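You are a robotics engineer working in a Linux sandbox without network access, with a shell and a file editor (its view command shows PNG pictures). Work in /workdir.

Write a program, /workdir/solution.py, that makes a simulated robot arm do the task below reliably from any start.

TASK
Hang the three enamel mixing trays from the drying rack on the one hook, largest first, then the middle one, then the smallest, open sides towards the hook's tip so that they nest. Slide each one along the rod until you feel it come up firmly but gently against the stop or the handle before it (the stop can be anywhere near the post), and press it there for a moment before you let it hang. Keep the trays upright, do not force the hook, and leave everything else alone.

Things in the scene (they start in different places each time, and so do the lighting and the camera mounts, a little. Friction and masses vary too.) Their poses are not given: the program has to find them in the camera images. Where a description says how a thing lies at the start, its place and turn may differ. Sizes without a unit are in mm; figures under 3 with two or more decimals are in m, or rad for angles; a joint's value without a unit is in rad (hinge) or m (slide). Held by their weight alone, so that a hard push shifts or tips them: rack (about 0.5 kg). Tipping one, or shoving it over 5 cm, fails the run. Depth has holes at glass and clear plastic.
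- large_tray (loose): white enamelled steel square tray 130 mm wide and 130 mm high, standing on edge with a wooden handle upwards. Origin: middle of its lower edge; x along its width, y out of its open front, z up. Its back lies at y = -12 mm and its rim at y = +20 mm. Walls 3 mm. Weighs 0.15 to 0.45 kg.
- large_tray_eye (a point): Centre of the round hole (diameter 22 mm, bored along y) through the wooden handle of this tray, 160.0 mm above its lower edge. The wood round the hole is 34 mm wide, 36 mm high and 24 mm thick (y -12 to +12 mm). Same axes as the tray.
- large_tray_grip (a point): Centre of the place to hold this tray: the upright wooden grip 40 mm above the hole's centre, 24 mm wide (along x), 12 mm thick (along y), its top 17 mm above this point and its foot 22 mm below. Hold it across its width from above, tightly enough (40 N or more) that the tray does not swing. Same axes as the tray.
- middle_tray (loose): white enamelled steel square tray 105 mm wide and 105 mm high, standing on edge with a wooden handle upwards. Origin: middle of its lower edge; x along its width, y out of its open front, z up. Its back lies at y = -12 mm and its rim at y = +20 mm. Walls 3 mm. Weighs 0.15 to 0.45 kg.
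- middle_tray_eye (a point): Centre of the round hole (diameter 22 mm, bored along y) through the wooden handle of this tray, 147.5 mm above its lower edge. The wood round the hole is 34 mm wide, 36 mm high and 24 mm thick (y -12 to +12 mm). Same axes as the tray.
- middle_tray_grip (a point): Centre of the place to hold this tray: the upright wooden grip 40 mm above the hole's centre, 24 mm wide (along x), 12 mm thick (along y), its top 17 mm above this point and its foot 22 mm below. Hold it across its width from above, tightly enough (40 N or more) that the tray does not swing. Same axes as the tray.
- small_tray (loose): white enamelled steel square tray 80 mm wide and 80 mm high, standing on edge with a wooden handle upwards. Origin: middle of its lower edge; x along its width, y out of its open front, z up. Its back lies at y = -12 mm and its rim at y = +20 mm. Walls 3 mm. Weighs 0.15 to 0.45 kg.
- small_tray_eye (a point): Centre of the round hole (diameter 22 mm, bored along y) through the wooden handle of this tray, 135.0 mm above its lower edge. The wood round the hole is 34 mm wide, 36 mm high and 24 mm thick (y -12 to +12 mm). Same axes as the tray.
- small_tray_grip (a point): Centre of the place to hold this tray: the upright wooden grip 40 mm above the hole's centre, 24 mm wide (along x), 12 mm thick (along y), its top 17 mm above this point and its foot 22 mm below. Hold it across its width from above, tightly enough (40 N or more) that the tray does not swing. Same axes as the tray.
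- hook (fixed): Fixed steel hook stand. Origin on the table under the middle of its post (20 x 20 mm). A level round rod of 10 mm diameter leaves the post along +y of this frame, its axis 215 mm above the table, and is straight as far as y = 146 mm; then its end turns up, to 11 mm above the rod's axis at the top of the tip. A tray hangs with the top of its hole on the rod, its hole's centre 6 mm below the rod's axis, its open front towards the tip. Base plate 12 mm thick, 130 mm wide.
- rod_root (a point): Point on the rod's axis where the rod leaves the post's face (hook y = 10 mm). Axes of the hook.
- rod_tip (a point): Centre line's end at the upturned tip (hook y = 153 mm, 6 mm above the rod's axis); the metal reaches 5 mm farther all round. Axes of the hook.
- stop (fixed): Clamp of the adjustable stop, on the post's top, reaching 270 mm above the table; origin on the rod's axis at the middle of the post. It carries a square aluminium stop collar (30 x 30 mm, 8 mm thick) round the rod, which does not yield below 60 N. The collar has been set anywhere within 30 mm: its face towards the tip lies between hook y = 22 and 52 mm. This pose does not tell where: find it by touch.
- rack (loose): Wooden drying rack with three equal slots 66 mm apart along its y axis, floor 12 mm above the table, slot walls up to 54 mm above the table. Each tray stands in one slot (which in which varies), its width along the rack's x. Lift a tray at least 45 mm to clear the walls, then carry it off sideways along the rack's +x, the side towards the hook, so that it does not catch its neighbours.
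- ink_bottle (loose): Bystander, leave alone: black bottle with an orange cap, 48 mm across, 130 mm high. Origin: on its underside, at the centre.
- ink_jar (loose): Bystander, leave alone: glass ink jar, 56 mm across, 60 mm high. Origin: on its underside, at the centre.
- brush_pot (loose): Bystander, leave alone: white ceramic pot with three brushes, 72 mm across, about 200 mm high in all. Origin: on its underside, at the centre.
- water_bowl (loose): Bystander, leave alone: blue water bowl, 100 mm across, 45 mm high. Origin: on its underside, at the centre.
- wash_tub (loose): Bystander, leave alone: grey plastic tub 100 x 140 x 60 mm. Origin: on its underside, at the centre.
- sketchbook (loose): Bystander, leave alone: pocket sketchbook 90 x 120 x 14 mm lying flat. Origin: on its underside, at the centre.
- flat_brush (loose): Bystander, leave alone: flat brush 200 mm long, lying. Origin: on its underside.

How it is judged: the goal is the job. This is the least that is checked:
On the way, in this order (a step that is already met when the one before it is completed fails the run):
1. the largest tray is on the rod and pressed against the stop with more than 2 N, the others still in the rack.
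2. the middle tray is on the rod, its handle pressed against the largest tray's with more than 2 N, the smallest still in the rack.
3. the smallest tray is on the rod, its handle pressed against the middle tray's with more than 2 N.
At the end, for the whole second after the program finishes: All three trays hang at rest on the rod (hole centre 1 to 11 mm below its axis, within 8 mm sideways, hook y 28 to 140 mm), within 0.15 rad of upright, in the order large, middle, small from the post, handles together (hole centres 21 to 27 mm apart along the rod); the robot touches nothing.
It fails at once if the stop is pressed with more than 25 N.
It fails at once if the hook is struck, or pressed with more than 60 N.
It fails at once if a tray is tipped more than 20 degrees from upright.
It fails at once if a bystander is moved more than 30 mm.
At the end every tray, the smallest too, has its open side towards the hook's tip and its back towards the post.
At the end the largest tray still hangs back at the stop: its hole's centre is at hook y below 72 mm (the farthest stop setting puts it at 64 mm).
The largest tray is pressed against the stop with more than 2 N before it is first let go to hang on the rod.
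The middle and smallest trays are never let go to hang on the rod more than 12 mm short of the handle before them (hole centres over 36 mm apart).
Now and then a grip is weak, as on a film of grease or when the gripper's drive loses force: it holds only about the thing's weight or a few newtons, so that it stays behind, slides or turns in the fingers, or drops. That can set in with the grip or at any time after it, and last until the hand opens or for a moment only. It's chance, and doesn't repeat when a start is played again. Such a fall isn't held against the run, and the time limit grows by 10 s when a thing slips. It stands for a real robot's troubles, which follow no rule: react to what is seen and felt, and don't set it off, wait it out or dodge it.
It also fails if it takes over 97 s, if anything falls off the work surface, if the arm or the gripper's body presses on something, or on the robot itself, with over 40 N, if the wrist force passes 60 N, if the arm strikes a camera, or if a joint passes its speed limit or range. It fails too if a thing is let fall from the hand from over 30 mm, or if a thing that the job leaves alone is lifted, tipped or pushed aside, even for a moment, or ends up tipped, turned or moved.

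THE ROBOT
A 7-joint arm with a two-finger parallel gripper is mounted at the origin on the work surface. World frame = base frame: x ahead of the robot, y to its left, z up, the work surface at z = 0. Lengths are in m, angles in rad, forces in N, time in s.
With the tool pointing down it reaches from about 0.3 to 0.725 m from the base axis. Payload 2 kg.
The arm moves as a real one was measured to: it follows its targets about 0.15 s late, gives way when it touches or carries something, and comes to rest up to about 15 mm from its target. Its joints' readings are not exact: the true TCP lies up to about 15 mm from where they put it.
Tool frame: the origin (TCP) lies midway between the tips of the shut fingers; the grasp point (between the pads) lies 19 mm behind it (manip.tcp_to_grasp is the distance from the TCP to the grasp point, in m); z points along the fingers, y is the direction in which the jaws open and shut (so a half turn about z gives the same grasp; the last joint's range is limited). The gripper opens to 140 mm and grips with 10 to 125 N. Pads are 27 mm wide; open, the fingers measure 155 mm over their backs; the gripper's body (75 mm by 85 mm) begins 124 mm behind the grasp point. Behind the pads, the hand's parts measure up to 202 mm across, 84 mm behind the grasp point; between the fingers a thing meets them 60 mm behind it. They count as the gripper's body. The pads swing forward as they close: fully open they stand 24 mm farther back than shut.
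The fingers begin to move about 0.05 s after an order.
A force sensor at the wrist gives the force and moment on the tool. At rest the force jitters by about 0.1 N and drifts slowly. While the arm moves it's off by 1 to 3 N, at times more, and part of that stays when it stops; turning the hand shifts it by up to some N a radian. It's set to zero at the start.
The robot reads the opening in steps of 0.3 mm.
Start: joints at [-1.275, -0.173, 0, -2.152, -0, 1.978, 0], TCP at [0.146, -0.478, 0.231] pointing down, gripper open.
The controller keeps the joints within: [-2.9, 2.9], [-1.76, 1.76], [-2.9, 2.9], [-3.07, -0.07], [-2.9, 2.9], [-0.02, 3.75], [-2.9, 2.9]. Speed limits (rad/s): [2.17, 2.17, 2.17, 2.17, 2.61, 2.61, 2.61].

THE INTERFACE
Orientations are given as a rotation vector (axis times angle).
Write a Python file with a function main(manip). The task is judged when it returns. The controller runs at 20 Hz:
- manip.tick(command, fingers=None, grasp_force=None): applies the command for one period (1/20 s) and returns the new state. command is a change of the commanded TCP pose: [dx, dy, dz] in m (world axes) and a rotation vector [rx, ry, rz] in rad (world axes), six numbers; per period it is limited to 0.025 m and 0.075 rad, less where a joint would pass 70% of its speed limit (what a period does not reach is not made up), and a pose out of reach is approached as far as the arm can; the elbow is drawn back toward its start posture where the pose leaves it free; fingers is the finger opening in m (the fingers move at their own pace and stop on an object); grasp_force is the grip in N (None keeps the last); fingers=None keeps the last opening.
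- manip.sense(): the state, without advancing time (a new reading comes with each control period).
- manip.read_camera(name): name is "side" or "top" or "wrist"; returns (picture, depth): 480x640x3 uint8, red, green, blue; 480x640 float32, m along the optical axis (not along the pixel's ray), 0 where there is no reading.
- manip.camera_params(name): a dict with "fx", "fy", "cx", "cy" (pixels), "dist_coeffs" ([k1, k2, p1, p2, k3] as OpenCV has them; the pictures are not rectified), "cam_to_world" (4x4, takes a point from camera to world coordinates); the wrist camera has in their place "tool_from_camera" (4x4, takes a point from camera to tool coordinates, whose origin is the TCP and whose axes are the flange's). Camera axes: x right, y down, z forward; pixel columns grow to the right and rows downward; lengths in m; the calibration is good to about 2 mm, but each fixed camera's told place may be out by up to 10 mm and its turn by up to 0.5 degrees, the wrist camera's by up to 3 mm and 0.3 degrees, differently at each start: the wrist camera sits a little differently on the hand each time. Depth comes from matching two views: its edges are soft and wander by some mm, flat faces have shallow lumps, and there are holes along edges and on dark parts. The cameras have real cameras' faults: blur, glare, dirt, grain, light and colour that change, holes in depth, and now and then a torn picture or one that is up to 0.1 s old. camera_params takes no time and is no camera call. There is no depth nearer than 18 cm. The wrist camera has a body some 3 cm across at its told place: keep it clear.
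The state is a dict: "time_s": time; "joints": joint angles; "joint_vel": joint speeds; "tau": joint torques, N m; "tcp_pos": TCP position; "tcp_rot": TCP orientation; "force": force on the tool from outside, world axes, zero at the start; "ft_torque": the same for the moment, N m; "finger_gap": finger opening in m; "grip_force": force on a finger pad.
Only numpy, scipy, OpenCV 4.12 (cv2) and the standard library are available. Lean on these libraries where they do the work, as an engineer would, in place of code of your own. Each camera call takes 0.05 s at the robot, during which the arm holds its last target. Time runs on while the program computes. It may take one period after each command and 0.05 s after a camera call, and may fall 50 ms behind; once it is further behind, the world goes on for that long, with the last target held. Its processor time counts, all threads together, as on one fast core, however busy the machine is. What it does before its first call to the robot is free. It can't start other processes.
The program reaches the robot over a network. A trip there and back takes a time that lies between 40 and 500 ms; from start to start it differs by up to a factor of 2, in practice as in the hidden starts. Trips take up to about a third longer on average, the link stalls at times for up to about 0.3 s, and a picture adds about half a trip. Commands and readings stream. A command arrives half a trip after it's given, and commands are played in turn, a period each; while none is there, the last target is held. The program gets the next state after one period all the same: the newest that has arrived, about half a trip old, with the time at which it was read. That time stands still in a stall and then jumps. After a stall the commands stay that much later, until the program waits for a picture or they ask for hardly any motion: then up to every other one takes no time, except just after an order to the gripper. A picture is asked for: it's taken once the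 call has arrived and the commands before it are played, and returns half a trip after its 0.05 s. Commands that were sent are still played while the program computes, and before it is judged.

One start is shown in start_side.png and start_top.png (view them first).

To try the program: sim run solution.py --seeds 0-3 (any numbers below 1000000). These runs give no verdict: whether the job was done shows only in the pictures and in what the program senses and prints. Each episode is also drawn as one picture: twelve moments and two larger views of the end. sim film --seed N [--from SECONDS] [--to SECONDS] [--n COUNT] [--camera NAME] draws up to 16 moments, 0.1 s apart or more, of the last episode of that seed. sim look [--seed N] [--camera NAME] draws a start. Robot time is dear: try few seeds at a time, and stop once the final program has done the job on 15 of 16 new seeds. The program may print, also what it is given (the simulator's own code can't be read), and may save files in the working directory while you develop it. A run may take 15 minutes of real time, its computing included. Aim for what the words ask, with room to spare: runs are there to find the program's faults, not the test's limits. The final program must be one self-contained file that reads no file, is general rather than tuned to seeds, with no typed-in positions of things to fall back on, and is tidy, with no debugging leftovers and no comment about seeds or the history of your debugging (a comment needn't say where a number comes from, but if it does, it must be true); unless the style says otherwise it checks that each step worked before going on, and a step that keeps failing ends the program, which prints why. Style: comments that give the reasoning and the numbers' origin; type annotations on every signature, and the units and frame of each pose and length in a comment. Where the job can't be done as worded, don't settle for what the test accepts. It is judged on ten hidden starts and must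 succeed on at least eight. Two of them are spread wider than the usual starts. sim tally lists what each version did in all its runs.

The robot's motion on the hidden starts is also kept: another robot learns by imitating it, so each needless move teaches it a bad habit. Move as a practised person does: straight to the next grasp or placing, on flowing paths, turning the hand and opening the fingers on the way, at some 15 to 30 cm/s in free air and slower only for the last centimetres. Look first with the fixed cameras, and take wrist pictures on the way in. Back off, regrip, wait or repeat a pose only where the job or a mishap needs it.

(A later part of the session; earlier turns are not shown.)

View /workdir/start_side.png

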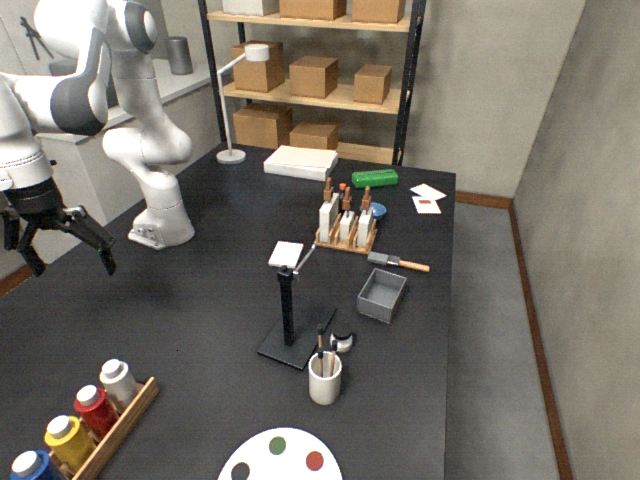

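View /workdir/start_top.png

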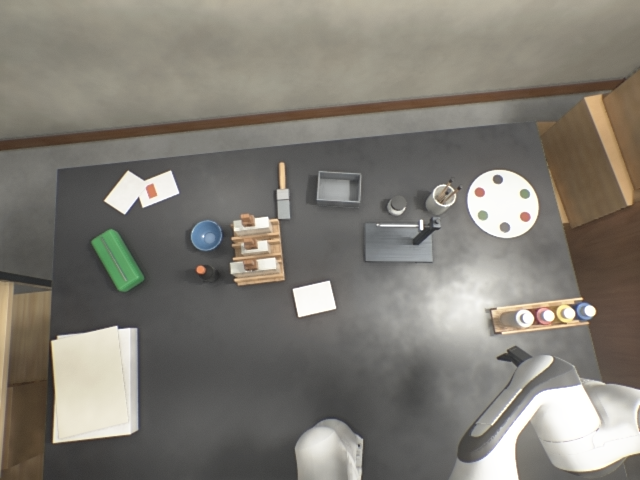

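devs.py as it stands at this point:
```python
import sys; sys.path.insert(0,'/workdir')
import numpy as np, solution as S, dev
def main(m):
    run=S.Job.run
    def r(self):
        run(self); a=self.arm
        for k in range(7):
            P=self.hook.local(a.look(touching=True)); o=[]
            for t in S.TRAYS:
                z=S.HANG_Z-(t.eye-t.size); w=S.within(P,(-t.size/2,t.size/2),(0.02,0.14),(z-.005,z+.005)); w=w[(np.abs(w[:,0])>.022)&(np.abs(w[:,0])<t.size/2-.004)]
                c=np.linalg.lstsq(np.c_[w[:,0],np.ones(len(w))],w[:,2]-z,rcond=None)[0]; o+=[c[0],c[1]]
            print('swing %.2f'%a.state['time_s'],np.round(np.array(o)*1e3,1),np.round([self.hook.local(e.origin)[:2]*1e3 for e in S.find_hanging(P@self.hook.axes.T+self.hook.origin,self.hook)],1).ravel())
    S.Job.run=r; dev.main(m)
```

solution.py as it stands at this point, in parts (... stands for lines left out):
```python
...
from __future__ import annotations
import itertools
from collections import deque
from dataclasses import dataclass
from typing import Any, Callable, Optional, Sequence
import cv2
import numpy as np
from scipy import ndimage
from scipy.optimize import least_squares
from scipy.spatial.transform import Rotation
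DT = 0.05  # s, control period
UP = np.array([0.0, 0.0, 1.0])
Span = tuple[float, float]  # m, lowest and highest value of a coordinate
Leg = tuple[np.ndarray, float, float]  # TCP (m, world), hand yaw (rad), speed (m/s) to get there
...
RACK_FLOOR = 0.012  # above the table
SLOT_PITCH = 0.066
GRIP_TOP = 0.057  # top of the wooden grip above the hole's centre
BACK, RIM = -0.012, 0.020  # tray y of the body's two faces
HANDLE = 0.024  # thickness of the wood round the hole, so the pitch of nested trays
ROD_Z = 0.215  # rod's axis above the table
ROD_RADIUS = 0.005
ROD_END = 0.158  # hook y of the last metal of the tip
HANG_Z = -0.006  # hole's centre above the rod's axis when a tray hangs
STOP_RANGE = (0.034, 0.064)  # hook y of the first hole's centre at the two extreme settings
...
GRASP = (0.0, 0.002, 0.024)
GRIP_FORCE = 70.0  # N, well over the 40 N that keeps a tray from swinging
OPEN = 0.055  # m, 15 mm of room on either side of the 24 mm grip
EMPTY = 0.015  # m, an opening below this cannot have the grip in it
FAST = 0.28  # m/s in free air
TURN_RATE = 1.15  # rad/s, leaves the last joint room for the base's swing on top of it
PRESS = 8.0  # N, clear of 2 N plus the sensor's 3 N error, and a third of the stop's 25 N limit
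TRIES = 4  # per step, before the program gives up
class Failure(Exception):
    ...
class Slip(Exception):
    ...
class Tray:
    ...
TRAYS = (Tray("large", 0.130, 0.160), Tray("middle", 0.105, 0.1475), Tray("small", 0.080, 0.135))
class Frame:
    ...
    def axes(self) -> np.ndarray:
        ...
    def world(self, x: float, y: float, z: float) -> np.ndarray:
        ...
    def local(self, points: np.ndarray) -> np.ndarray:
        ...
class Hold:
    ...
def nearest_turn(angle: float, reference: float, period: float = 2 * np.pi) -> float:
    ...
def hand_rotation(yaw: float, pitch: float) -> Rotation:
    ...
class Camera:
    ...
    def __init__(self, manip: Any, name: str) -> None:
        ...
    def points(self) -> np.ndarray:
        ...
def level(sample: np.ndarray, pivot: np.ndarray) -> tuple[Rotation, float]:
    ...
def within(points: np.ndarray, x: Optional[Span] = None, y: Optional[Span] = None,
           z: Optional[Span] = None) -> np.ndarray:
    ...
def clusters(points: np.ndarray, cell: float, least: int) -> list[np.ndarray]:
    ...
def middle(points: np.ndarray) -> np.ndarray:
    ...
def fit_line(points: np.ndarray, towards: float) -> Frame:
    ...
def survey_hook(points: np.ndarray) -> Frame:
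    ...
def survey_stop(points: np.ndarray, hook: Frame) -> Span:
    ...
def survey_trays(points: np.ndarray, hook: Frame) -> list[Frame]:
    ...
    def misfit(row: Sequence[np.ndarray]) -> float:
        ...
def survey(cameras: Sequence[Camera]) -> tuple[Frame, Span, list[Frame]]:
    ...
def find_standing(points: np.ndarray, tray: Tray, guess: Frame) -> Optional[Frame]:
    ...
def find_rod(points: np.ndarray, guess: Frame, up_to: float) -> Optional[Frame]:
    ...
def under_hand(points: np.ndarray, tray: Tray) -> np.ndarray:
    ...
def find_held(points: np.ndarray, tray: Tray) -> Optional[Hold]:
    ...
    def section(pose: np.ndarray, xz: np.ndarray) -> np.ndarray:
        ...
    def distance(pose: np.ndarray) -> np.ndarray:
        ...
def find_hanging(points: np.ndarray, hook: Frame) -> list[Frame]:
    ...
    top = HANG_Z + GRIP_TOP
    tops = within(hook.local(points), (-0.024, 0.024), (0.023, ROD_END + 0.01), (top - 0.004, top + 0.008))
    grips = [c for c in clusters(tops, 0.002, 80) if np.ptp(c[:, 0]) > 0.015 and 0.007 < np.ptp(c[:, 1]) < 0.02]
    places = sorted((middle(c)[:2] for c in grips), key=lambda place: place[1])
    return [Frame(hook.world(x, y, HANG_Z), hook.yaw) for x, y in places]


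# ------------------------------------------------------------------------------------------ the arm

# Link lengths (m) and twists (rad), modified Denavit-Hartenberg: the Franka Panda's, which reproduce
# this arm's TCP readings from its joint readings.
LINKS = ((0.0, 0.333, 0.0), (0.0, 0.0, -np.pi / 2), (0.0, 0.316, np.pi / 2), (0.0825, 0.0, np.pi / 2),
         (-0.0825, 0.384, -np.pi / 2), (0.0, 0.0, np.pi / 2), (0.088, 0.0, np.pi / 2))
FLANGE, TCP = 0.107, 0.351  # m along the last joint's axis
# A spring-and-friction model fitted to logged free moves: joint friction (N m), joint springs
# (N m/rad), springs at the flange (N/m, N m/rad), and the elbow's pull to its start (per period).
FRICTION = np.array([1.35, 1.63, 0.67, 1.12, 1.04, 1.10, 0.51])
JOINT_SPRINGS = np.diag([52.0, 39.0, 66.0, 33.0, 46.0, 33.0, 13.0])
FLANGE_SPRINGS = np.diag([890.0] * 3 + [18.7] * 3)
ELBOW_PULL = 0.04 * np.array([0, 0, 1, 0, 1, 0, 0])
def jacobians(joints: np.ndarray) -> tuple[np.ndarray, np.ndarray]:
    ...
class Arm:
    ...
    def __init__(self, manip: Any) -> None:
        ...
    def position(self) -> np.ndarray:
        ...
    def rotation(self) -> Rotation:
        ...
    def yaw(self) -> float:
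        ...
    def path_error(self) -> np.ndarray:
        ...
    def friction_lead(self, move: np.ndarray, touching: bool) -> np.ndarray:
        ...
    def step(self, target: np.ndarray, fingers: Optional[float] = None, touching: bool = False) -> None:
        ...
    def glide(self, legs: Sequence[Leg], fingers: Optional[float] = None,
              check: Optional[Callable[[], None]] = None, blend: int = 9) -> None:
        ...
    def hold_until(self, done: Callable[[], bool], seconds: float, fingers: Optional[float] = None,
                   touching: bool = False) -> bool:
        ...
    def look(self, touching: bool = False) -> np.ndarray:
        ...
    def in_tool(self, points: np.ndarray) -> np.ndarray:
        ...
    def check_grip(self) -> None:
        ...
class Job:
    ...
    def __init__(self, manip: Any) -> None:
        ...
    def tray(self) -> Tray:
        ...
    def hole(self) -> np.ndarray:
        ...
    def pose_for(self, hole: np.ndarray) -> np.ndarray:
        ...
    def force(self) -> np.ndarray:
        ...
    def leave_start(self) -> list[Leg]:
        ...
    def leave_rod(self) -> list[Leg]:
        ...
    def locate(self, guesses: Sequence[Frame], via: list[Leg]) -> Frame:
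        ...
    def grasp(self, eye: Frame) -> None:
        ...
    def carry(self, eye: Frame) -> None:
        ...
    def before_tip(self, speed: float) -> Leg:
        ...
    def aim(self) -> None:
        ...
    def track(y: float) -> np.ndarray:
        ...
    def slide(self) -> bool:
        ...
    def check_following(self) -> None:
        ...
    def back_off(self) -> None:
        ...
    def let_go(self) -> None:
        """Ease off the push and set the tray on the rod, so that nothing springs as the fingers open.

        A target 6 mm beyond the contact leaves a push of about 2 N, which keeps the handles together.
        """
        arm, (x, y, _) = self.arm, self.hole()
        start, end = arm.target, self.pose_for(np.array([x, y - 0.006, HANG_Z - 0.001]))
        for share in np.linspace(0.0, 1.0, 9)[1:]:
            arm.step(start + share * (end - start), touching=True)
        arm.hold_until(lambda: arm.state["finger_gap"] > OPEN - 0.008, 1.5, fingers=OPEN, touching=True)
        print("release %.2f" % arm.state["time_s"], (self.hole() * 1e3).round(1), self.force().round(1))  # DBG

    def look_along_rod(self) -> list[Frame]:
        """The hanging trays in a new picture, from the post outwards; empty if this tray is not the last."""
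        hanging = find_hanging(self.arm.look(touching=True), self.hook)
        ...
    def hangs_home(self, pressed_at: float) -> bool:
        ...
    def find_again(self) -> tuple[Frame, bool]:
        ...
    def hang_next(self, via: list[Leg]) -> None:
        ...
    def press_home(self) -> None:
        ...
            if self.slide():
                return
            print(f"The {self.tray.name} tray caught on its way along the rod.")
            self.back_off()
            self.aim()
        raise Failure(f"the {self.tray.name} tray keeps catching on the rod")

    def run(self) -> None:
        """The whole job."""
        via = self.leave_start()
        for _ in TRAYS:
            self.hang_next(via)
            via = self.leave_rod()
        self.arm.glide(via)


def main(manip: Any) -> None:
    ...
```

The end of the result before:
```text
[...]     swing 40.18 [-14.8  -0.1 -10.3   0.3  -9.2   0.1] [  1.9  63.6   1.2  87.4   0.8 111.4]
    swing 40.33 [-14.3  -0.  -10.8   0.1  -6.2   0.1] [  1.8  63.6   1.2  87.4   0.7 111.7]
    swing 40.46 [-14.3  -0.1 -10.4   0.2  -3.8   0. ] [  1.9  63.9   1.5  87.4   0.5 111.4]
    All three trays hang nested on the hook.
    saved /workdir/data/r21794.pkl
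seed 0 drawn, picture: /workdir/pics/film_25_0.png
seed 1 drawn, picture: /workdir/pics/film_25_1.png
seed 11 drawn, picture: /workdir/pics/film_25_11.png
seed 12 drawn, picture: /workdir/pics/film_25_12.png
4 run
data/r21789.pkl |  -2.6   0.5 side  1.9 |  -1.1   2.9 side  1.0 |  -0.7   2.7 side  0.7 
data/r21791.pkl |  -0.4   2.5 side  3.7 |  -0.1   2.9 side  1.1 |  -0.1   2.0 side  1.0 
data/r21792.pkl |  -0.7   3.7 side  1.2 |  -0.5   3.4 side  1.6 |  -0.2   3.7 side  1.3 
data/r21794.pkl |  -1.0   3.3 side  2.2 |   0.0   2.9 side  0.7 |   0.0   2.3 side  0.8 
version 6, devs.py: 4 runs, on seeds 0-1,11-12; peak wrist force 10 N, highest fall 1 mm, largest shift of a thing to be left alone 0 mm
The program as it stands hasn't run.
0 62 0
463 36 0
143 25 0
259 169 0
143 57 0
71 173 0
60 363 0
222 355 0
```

```bash
cd /workdir; python3 - <<'E'
s=open('solution.py').read()
def rep(a,b):
    global s
    assert s.count(a)==1,a
    s=s.replace(a,b)
rep('''            arm.step(start + share * (end - start), touching=True)
''','''            arm.step(start + share * (end - start), touching=True)
        if self.tray is TRAYS[-1]:
            # A tray let go 1 mm off the rod's middle rocks for seconds, and no later tray will stop this
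            # one. With the fingers parting at 5 mm/s it leans on a pad until it hangs plumb.
            for opening in np.arange(0.023, 0.028, 0.005 * DT):
                arm.step(end, float(opening), touching=True)
''')
rep('''

# ------------------------------------------------------------------------------------------ the arm''','''

def find_roll(points: np.ndarray, tray: Tray, hook: Frame, y: float) -> Optional[float]:
    """The sideways tilt (rad) of the tray hanging at hook y (m), from its top wall in a cloud (m, world)."""
    z, half = HANG_Z - tray.eye + tray.size, tray.size / 2 - 0.004
    wall = within(hook.local(points), (-half, half), (y, y + RIM - 0.003), (z - 0.005, z + 0.005))
    if min(np.sum(wall[:, 0] > 0.022), np.sum(wall[:, 0] < -0.022)) < 20:
        return None
    wall = wall[np.abs(wall[:, 0]) > 0.022]
    return float(np.polyfit(wall[:, 0], wall[:, 2], 1)[0])


# ------------------------------------------------------------------------------------------ the arm''')
rep('''    def run(self)''','''    def watch_settle(self) -> None:
        """Return once the last tray rocks by under 8 mrad either way, 1 mm at its lower edge."""
        rolls: deque[float] = deque(maxlen=4)  # four pictures span most of the 0.65 s swing
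        deadline = self.arm.state["time_s"] + 12.0  # the swing halves about every 3 s
        while self.arm.state["time_s"] < deadline:
            roll = find_roll(self.arm.look(touching=True), TRAYS[-1], self.hook, self.contact[0] - HANDLE)
            print("roll %.2f" % self.arm.state["time_s"], roll)  # DBG
            if roll is not None:
                rolls.append(roll)
            if len(rolls) == rolls.maxlen and np.ptp(rolls) < 0.016:
                return
        raise Failure("all trays hang, but the last was not seen to come to rest")

    def run(self)''')
rep('''        self.arm.glide(via)
''','''        self.arm.glide(via)
        self.watch_settle()
''')
open('solution.py','w').write(s)
E
sim run devs.py --seeds 0,11,13,14 > out.txt; grep -vE "^       [0-9]" out.txt | grep -vE "rect|rod n|held|grasp|hook sh";  sim tally | tail -2
```

```text
seed 0: ran (51.18 s, 0.12 s of it while the program computed)
  peaks (forces smoothed over 0.04 s; joint_speed as a share of its limit): {'wrist_N': 10.46, 'joint_speed': 0.65}
  printed:
    stop (0.040695208773374784, 0.05069520877337478)
    Trouble with the large tray: it left the fingers.
    Trouble with the large tray: it left the fingers.
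    release 20.51 [ 1.  46.4 -4. ] [0.1 0.  3.5]
    hanging [43.6] pressed at 44.3
    release 34.22 [ 1.6 70.8 -4. ] [-0.3 -0.2  1.9]
    hanging [43.9 68.5] pressed at 68.0
    release 46.75 [ 0.8 92.7 -5. ] [0.2 0.2 1.8]
    hanging [44.6 68.1 92.7] pressed at 93.5
    roll 48.19 -0.0031619453797597985
    roll 48.34 -0.004358267024970382
    roll 48.52 -0.0011325931501450675
    roll 48.67 0.00019781543292289922
    swing 48.81 [-15.3  -0.   -2.    0.4  -2.7   0.4] [ 1.  45.6 -0.2 69.4 -0.2 93.5]
    swing 48.98 [-14.6  -0.   -2.2   0.3  -2.7   0.4] [ 1.2 45.9 -0.4 69.4 -0.2 93.8]
    swing 49.13 [-14.6  -0.   -3.6   0.2  -0.    0.4] [ 1.1 45.8 -0.4 69.7  0.1 93.7]
    swing 49.30 [-14.5   0.   -2.3   0.2  -5.7   0.4] [ 1.2 45.9 -0.1 69.4  0.1 93.5]
    swing 49.47 [-14.6   0.   -2.6   0.3  -2.9   0.4] [ 1.3 45.8 -0.1 69.4 -0.1 93.4]
    swing 49.62 [-14.6  -0.   -3.3   0.3  -5.2   0.4] [ 1.2 45.8 -0.3 69.3  0.1 93.7]
    swing 49.77 [-14.6  -0.1  -3.4   0.2  -3.2   0.4] [ 0.9 46.  -0.5 69.4  0.1 93.8]
    All three trays hang nested on the hook.
    saved /workdir/data/r29309.pkl
seed 11: ran (46.65 s, 0.11 s of it while the program computed)
  peaks (forces smoothed over 0.04 s; joint_speed as a share of its limit): {'wrist_N': 9.97, 'joint_speed': 0.65}
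  printed:
    stop (0.0352587544971813, 0.045258754497181294)
    release 13.73 [ 0.  39.3 -3.6] [ 0.4 -0.1  3.9]
    hanging [38.2] pressed at 39.0
    release 26.22 [ 0.8 66.5 -3.7] [-0.1 -0.3  2.5]
    hanging [39.2 63.1] pressed at 64.5
    Trouble with the small tray: it stays behind as the hand moves on.
    release 42.28 [-1.  87.6 -5.6] [0.  0.4 1.7]
    hanging [40.6 64.3 88.1] pressed at 88.1
    roll 43.66 0.03901543917097861
    roll 43.81 0.038567830619524526
    roll 43.96 0.03735667295936154
    roll 44.11 0.03712934824463211
    swing 44.25 [ 3.2  0.  17.3  0.3 37.5  0.4] [-0.  41.7 -1.8 65.  -2.6 88.8]
    swing 44.41 [ 1.9  0.  19.9  0.3 36.2  0.4] [ 0.3 41.4 -1.8 65.3 -2.4 88.7]
    swing 44.54 [ 1.8 -0.  19.5  0.4 37.1  0.4] [ 0.3 41.7 -1.8 65.3 -2.7 88.9]
    swing 44.69 [ 2.6 -0.  18.   0.3 37.3  0.4] [-0.1 41.7 -1.8 65.1 -2.6 88.8]
    swing 44.96 [ 2.3  0.  19.9  0.3 39.9  0.5] [ 0.2 41.8 -1.8 65.  -2.6 88.7]
    swing 45.11 [ 2.2  0.  19.8  0.3 35.7  0.4] [-0.1 41.8 -1.8 65.3 -2.9 88.9]
    swing 45.26 [ 2.2  0.  20.3  0.4 36.9  0.4] [ 0.2 41.8 -1.8 65.3 -2.6 88.6]
    All three trays hang nested on the hook.
    saved /workdir/data/r29313.pkl
seed 13: ran (45.08 s, 0.12 s of it while the program computed)
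  peaks (forces smoothed over 0.04 s; joint_speed as a share of its limit): {'wrist_N': 9.52, 'joint_speed': 0.63}
  printed:
    stop (0.04839197072170389, 0.058391970721703886)
    release 14.25 [ 2.  62.7 -4.3] [ 0.6 -0.4  3.8]
    hanging [61.4] pressed at 60.4
    release 27.61 [ 2.2 85.7 -4.5] [ 0.1 -0.   2.3]
    hanging [60.7 86.1] pressed at 84.4
    release 40.65 [  1.5 111.2  -5.3] [-0.2 -0.1  1.7]
    hanging [ 62.3  86.  110.1] pressed at 110.1
    roll 42.20 -0.011615611922222189
    roll 42.36 -0.007060388868067991
    roll 42.50 -0.008226033347567442
    roll 42.65 -0.011584922099728988
    swing 42.79 [-13.2   0.1 -13.9   0.5  -7.3   0.7] [  0.8  63.3   0.7  87.1   1.  111.2]
    swing 42.93 [-13.1   0.2 -13.6   0.5  -6.1   0.5] [  0.8  63.3   0.4  87.1   0.9 111.2]
    swing 43.08 [-13.4   0.2 -11.9   0.4  -9.1   0.5] [  0.7  63.4   0.7  87.1   0.9 111.2]
    swing 43.23 [-13.6   0.1 -12.3   0.4  -4.2   0.5] [  0.7  63.1   0.7  87.1   1.  111.2]
    swing 43.39 [-12.5   0.1 -13.4   0.4 -10.5   0.5] [  0.3  63.3   0.7  87.1   0.7 111.1]
    swing 43.55 [-13.2   0.2 -13.3   0.5  -4.6   0.6] [  0.5  63.3   0.9  87.    1.  110.9]
    swing 43.69 [-13.2   0.2 -11.8   0.4  -6.9   0.5] [  0.8  63.1   0.7  87.1   0.9 111.4]
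    All three trays hang nested on the hook.
    saved /workdir/data/r29316.pkl
seed 14: ran (43.23 s, 0.2 s of it while the program computed)
  peaks (forces smoothed over 0.04 s; joint_speed as a share of its limit): {'wrist_N': 9.0, 'joint_speed': 0.62}
  printed:
    stop (0.04203228395902, 0.052032283959019994)
    release 13.24 [ 0.9 46.8 -4. ] [0.2 0.5 4.1]
    hanging [44.9] pressed at 45.2
    release 25.32 [ 1.8 71.1 -4.4] [-0.2  0.4  2.6]
    hanging [45.4 69.1] pressed at 69.5
    release 38.36 [ 1.2 94.7 -5. ] [ 0.1 -0.3  1.8]
    hanging [45.6 69.6 94.2] pressed at 93.4
    roll 39.85 -0.014765207397529243
    roll 40.03 -0.014958468864678396
    roll 40.22 -0.016136741940448555
    roll 40.40 -0.014598571295835716
    swing 40.60 [-12.4  -0.    4.5   0.3 -14.9   0.4] [ 1.  47.1 -0.7 70.6  1.3 94.7]
    swing 40.81 [-12.   -0.    2.    0.1 -12.3   0.3] [ 1.  47.1 -0.7 70.9  1.3 94.6]
    swing 40.99 [-11.8   0.    4.1   0.2 -13.1   0.4] [ 1.2 47.2 -0.9 70.6  1.1 94.4]
    swing 41.19 [-12.   -0.1   4.1   0.3 -15.7   0.2] [ 1.  47.1 -1.  70.6  1.4 94.5]
    swing 41.39 [-11.6  -0.    2.5   0.2 -15.2   0.3] [ 0.9 47.2 -0.8 70.6  1.3 94.2]
    swing 41.58 [-11.9  -0.    4.2   0.3 -15.6   0.2] [ 1.  47.1 -0.9 70.6  1.3 94.5]
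    swing 41.77 [-12.1  -0.    3.4   0.2 -15.6   0.4] [ 1.  47.1 -1.  70.6  1.3 94.6]
    All three trays hang nested on the hook.
    saved /workdir/data/r29314.pkl
seed 0 drawn, picture: /workdir/pics/film_29_0.png
seed 11 drawn, picture: /workdir/pics/film_29_11.png
seed 13 drawn, picture: /workdir/pics/film_29_13.png
seed 14 drawn, picture: /workdir/pics/film_29_14.png
4 run
version 6, devs.py: 8 runs, on seeds 0-1,11-14; peak wrist force 10 N, highest fall 1 mm, largest shift of a thing to be left alone 0 mm
The program as it stands hasn't run.
```

```bash
cd /workdir; sed -n '1,16p' out.txt | cut -c1-120; awk '/^seed 11: ran/,/^seed 13: ran/' out.txt | sed -n '/small rect/,/release/p'; python3 - <<'E'
import pickle,numpy as np
np.set_printoptions(precision=1,suppress=True,linewidth=200)
L=pickle.load(open('data/r29309.pkl','rb'))['log']
for l in L[::2]:
    s=l[0]
    if 5.2<s['time_s']<14: print('%.2f'%s['time_s'],s['tcp_pos']*1e3,s['force'],'%.1f %.1f'%(s['finger_gap']*1e3,s['grip_force']))
E
sim film --seed 11 --from 35.5 --to 39 --n 12 --camera wrist
```

```text
seed 0: ran (51.18 s, 0.12 s of it while the program computed)
  peaks (forces smoothed over 0.04 s; joint_speed as a share of its limit): {'wrist_N': 10.46, 'joint_speed': 0.65}
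  printed:
    stop (0.040695208773374784, 0.05069520877337478)
    large rect 128.3 31.8 front 4.2
    grasp 5.41 0.021054 69.12481119856238 [-1.5 -0.  22.3]
    Trouble with the large tray: it left the fingers.
    large rect 128.2 31.9 front 4.5
    grasp 8.97 0.021373 68.36176342098042 [-1.6 -0.  21.9]
    Trouble with the large tray: it left the fingers.
    large rect 128.6 31.8 front 4.0
    grasp 12.44 0.021373 68.2704845776243 [ 0.2 -0.  23.8]
    rod n 2210 len 110.0 top 4.8
    held [  0.2  23.4 -11.2] side -1.0 w 127.0 in 0.95
    hook shift 15.66 [ -1.1 153.2  -0.2] 0.0193
       15.66 215.7 [  2.4 215.7  16.8] [0. 0. 0.] [ 1.  1. -0.] 68
    small rect 78.7 33.2 front 5.1
    grasp 30.57 0.021373 68.22415597736835 [-1.7 -0.  23.3]
    rod n 1497 len 70.0 top 5.1
    held [ -0.3  23.6 -10.4] side -1.9 w 78.0 in 0.90
    hook shift 33.58 [9.000e-01 1.582e+02 1.000e-01] -0.0077
       33.58 196.9 [ -1.4 196.9   7.4] [0. 0. 0.] [ 3.  8. -0.] 48
       33.73 190.9 [ -2.8 195.6   7.6] [-0.2  0.3 -0.4] [-9. 17.  4.] 48
       33.88 182.3 [ -2.6 195.2   7.6] [0.4 1.2 0.2] [-5. 10.  0.] 48
       34.02 177.4 [  0.8 186.7   4.9] [-0.3 -0.1 -0.4] [6. 4. 0.] 48
       34.18 169.6 [  2.1 177.1   3.4] [ 0.4  0.3 -0.6] [11. -3.  3.] 48
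       34.33 162.1 [  2.5 171.9   3.6] [0.1 0.9 0.3] [ 7. -3.  3.] 48
       34.48 154.6 [  1.5 164.6   3.4] [-0.2  0.7  0.3] [ 3. -3.  2.] 48
       34.63 147.1 [ -0.2 156.5   2.7] [-0.3  0.3 -0.4] [ 1. -5.  1.] 48
       34.78 136.3 [ -1.  149.2   2.5] [ 0.6  0.9 -0.6] [ 1. -5.  1.] 48
       34.92 119.7 [ -1.2 141.    2.4] [0.9 0.6 0.4] [ 1. -5.  1.] 48
       35.08 104.3 [ -2.9 125.9  -1.4] [-0.3  1.4  0.1] [ 1. -8.  1.] 48
       35.23 96.6 [ -3.3 108.6  -4.2] [-0.2  1.2 -0.5] [ 1. -9.  2.] 48
       35.38 92.5 [-2.7 96.6 -4. ] [-0.  -0.6 -0.6] [ 2. -6.  2.] 48
       35.52 88.8 [-2.2 93.7 -3.8] [ 0.3  0.5 -0.6] [-0. -2. -0.] 48
       35.67 85.0 [-1.7 91.  -3.7] [-0.1  0.8 -0. ] [-2. -0. -1.] 48
       35.83 81.3 [-1.2 88.6 -3.8] [ 0.   1.3 -0. ] [-3.  1. -1.] 47
       35.98 77.5 [ 0.  85.9 -3.3] [ 0.1  1.4 -0.1] [-4.  2. -1.] 46
       36.12 73.8 [ 0.9 83.  -2.7] [-0.1  1.5  1.1] [-4.  3. -1.] 45
       36.28 70.0 [ 1.  81.  -2.2] [-0.   3.5  1.4] [-5.  5. -0.] 45
    Trouble with the small tray: it stays behind as the hand moves on.
    grasp 38.99 0.021373 68.21671670439173 [-1.9  0.  23.9]
       38.99 97.2 [ 3.7 97.2 -7.7] [-0.1 -0.   0.1] [ 1. -4. -1.] 68
       39.12 93.5 [ 3.5 97.3 -7.9] [0.2 0.3 0.1] [ 2. -3. -1.] 68
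       39.27 89.7 [ 3.2 95.2 -7.8] [ 0.6  0.7 -0. ] [ 3. -3. -1.] 68
       39.43 86.0 [ 1.9 90.4 -6.3] [ 0.2  1.1 -0.3] [ 3. -2.  1.] 68
       39.58 84.7 [ 0.7 89.  -4.7] [ 0.2  2.1 -0.2] [ 3. -1.  1.] 68
       39.73 81.2 [ 0.5 88.9 -4.4] [-0.2  2.4 -0. ] [-3.  3. -0.] 68
       39.89 77.5 [ 0.5 88.8 -4.4] [0.1 3.3 0.3] [-5.  3. -1.] 68
       40.03 73.9 [ 0.5 88.5 -4.4] [-0.   5.   0.6] [-7.  4. -2.] 68
       40.18 71.9 [ 0.4 88.3 -4.4] [-0.2  7.   0.7] [-11.   5.  -1.] 68
       40.33 71.4 [ 0.3 88.2 -4.4] [-0.1  8.   0.9] [-15.   6.   1.] 68
       40.48 71.4 [ 0.4 88.1 -4.4] [-0.1  8.7  0.9] [-18.   7.   3.] 68
    release 42.28 [-1.  87.6 -5.6] [0.  0.4 1.7]
5.21 [461.8 184.7 203.9] [-8.1 -3.  -0.6] 54.9 0.0
5.30 [462.9 185.2 205.3] [-7.5 -2.4 -0.5] 40.8 0.0
5.41 [463.  185.2 205.7] [-8.6 -2.8  0. ] 21.1 69.1
5.51 [463.  185.3 205.8] [-8.  -3.2 -1.3] 21.1 68.9
5.60 [463.  185.2 205.7] [-8.7 -3.3  1.1] 21.1 69.0
5.70 [462.6 185.4 205.6] [-8.5 -3.5  1.1] 21.7 51.3
5.80 [461.8 185.6 206. ] [-7.9 -2.4 -3.2] 22.3 42.8
5.91 [460.4 185.6 209. ] [-8.1 -2.8 -4.2] 22.3 40.2
6.01 [461.3 185.7 218.3] [-7.9 -2.1 -3.4] 22.0 32.7
6.11 [462.6 185.5 234. ] [-7.8 -2.6 -2.7] 21.1 29.8
6.21 [463.9 184.8 254.5] [-8.4 -2.4  0.6] 0.0 0.0
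6.31 [461.7 179.2 271.3] [-8.4 -1.4  1.4] 4.1 0.0
6.41 [458.4 169.2 278.7] [-8.5 -3.8  0.9] 28.7 0.0
6.51 [457.6 165.9 278.9] [-7.8 -3.1 -0.2] 53.0 0.0
6.60 [455.5 166.7 276.8] [-8.2 -2.9 -0.6] 54.9 0.0
6.71 [454.2 168.6 276. ] [-7.4 -2.2  0.3] 54.9 0.0
6.81 [454.6 169.3 275.5] [-8.5 -3.  -0.7] 54.9 0.0
6.91 [459.  170.7 276.7] [-9.4 -2.5 -0.2] 54.9 0.0
7.01 [467.7 174.5 279.5] [-8.5 -3.   0.2] 54.9 0.0
7.11 [476.3 178.8 281.2] [-7.9 -1.8  0.4] 54.9 0.0
7.21 [480.5 180.8 280.5] [-7.7 -2.2 -0.2] 54.9 0.0
7.31 [481.4 181.1 279.4] [-7.5 -2.7 -0.7] 54.9 0.0
7.56 [480.5 181.3 281.1] [-7.7 -2.4 -0.2] 54.9 0.0
7.67 [480.4 181.3 281.2] [-8.  -2.1 -0.8] 54.9 0.0
7.77 [479.9 180.4 280.3] [-7.5 -2.3  0.5] 54.9 0.0
7.86 [477.1 179.6 275.4] [-7.  -2.9  1.6] 54.9 0.0
7.97 [471.6 181.1 262.7] [-7.7 -2.7  0.8] 54.9 0.0
8.06 [466.1 183.6 248.3] [-8.1 -2.  -0.8] 54.9 0.0
8.17 [461.6 185.9 232.6] [-9.3 -2.2 -0.5] 54.9 0.0
8.27 [460.5 186.  221.5] [-8.  -2.1 -0.7] 54.9 0.0
8.36 [460.8 184.8 213.5] [-8.2 -3.6 -0.4] 54.9 0.0
8.46 [461.  183.7 206.7] [-8.2 -2.6 -0.5] 54.9 0.0
8.57 [461.3 183.7 203. ] [-7.9 -2.7 -0.9] 54.9 0.0
8.66 [461.8 184.7 202.7] [-8.1 -3.1 -0.5] 54.9 0.0
8.76 [462.1 185.7 202.9] [-7.5 -2.2 -0.2] 54.9 0.0
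8.86 [462.  186.1 203.1] [-8.  -2.5 -0.6] 40.8 0.0
8.97 [462.8 186.2 204. ] [-8.4 -2.9 -1.6] 21.4 68.4
9.06 [462.5 185.9 203.6] [-9.  -3.1 -1.4] 21.4 68.6
9.17 [462.5 186.1 203.7] [-8.4 -3.3 -0.5] 21.4 68.5
9.27 [462.4 186.2 203.7] [-7.8 -2.5 -2.5] 22.0 52.0
9.36 [462.2 186.3 204.5] [-8.  -2.2 -3.9] 22.3 41.9
9.45 [462.6 186.5 208.4] [-8.  -2.5 -3.7] 22.3 38.3
9.57 [463.4 186.5 220.7] [-7.6 -3.  -3.3] 22.3 29.2
9.67 [464.  186.2 236.6] [-7.3 -3.1  0.4] 17.2 0.0
9.77 [464.5 185.9 255.4] [-8.1 -1.4  0.2] 0.0 0.0
9.87 [462.6 181.1 271.4] [-8.  -0.7  0.9] 1.0 0.0
9.97 [459.6 170.7 279.5] [-9.6 -3.4  0. ] 24.6 0.0
10.07 [459.2 166.1 280.9] [-7.8 -3.3  0.3] 49.4 0.0
10.17 [457.5 166.5 279. ] [-8.3 -2.1 -0.6] 54.9 0.0
10.27 [456.3 167.8 278.1] [-8.3 -2.8 -0.6] 54.9 0.0
10.36 [455.8 169.4 277.4] [-8.3 -3.1 -0.3] 54.9 0.0
10.46 [458.2 171.4 277.4] [-8.7 -2.6 -1.1] 54.9 0.0
10.56 [465.6 174.7 279.6] [-8.2 -2.8 -0.1] 54.9 0.0
10.67 [475.2 178.9 281.9] [-7.1 -2.7  0.9] 54.9 0.0
10.77 [480.1 180.9 281.8] [-8.  -2.6  0.1] 54.9 0.0
10.86 [481.3 181.3 280.9] [-7.9 -2.6 -0.3] 54.9 0.0
11.14 [480.4 181.3 282.3] [-8.5 -2.7 -0.1] 54.9 0.0
11.24 [480.3 181.3 282.4] [-8.3 -2.6 -0.7] 54.9 0.0
11.34 [480.2 181.2 282.2] [-8.2 -2.4 -0. ] 54.9 0.0
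11.44 [478.1 180.7 279.1] [-7.7 -3.3 -0. ] 54.9 0.0
11.53 [474.6 181.2 271.3] [-7.8 -3.3  0.8] 54.9 0.0
11.64 [469.  183.6 255.9] [-7.9 -3.3  1.6] 54.9 0.0
11.74 [464.2 186.  240. ] [-7.8 -3.7 -0.5] 54.9 0.0
11.83 [461.9 187.1 227.9] [-8.8 -2.6 -0.9] 54.9 0.0
11.94 [461.5 186.9 217.3] [-7.4 -2.7 -0.5] 54.9 0.0
12.04 [461.3 186.8 209.6] [-8.3 -2.6 -0.7] 54.9 0.0
12.14 [461.6 186.3 204.5] [-7.9 -2.7 -1.1] 54.9 0.0
12.24 [462.4 186.1 202.8] [-8.1 -2.3 -0.7] 54.9 0.0
12.34 [463.2 186.2 203.1] [-7.9 -2.2 -0.2] 40.8 0.0
12.44 [463.7 186.1 203.5] [-8.1 -0.8 -1.4] 21.4 68.3
12.54 [463.8 185.9 203.4] [-8.4 -2.3 -0.9] 21.4 68.5
12.64 [463.8 185.9 203.4] [-8.6 -2.3 -0.9] 21.4 68.5
12.74 [463.6 186.1 203.5] [-8.  -2.3 -2.8] 21.4 68.4
12.83 [463.4 186.3 204. ] [-8.1 -2.5 -3.9] 21.4 68.3
12.94 [464.  186.4 208.4] [-8.1 -2.7 -4.8] 21.4 68.3
13.03 [464.4 186.5 217.2] [-8.  -2.7 -4.5] 21.4 68.3
13.13 [464.4 186.5 232. ] [-8.3 -2.5 -3.9] 21.4 68.3
13.24 [463.9 185.6 251.6] [-8.1 -1.7 -4. ] 21.4 68.3
13.34 [463.2 180.6 268. ] [-6.7 -0.5 -1.5] 21.4 68.3
13.44 [459.  166.4 276.7] [-8.5  0.6 -1.6] 21.4 68.3
13.54 [454.2 141.7 279.1] [-8.1 -0.  -3. ] 21.4 68.3
13.64 [449.7 111.5 277.9] [-8.3 -2.4 -4.1] 21.4 68.3
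13.74 [443.4  83.7 276.6] [-9.  -3.5 -3.3] 21.4 68.3
13.83 [438.3  64.1 276.3] [-9.8 -5.1 -3.4] 21.4 68.3
13.94 [435.7  48.1 276.3] [-10.9  -4.   -3.1] 21.4 68.3
picture: /workdir/pics/part_10_11.png
```

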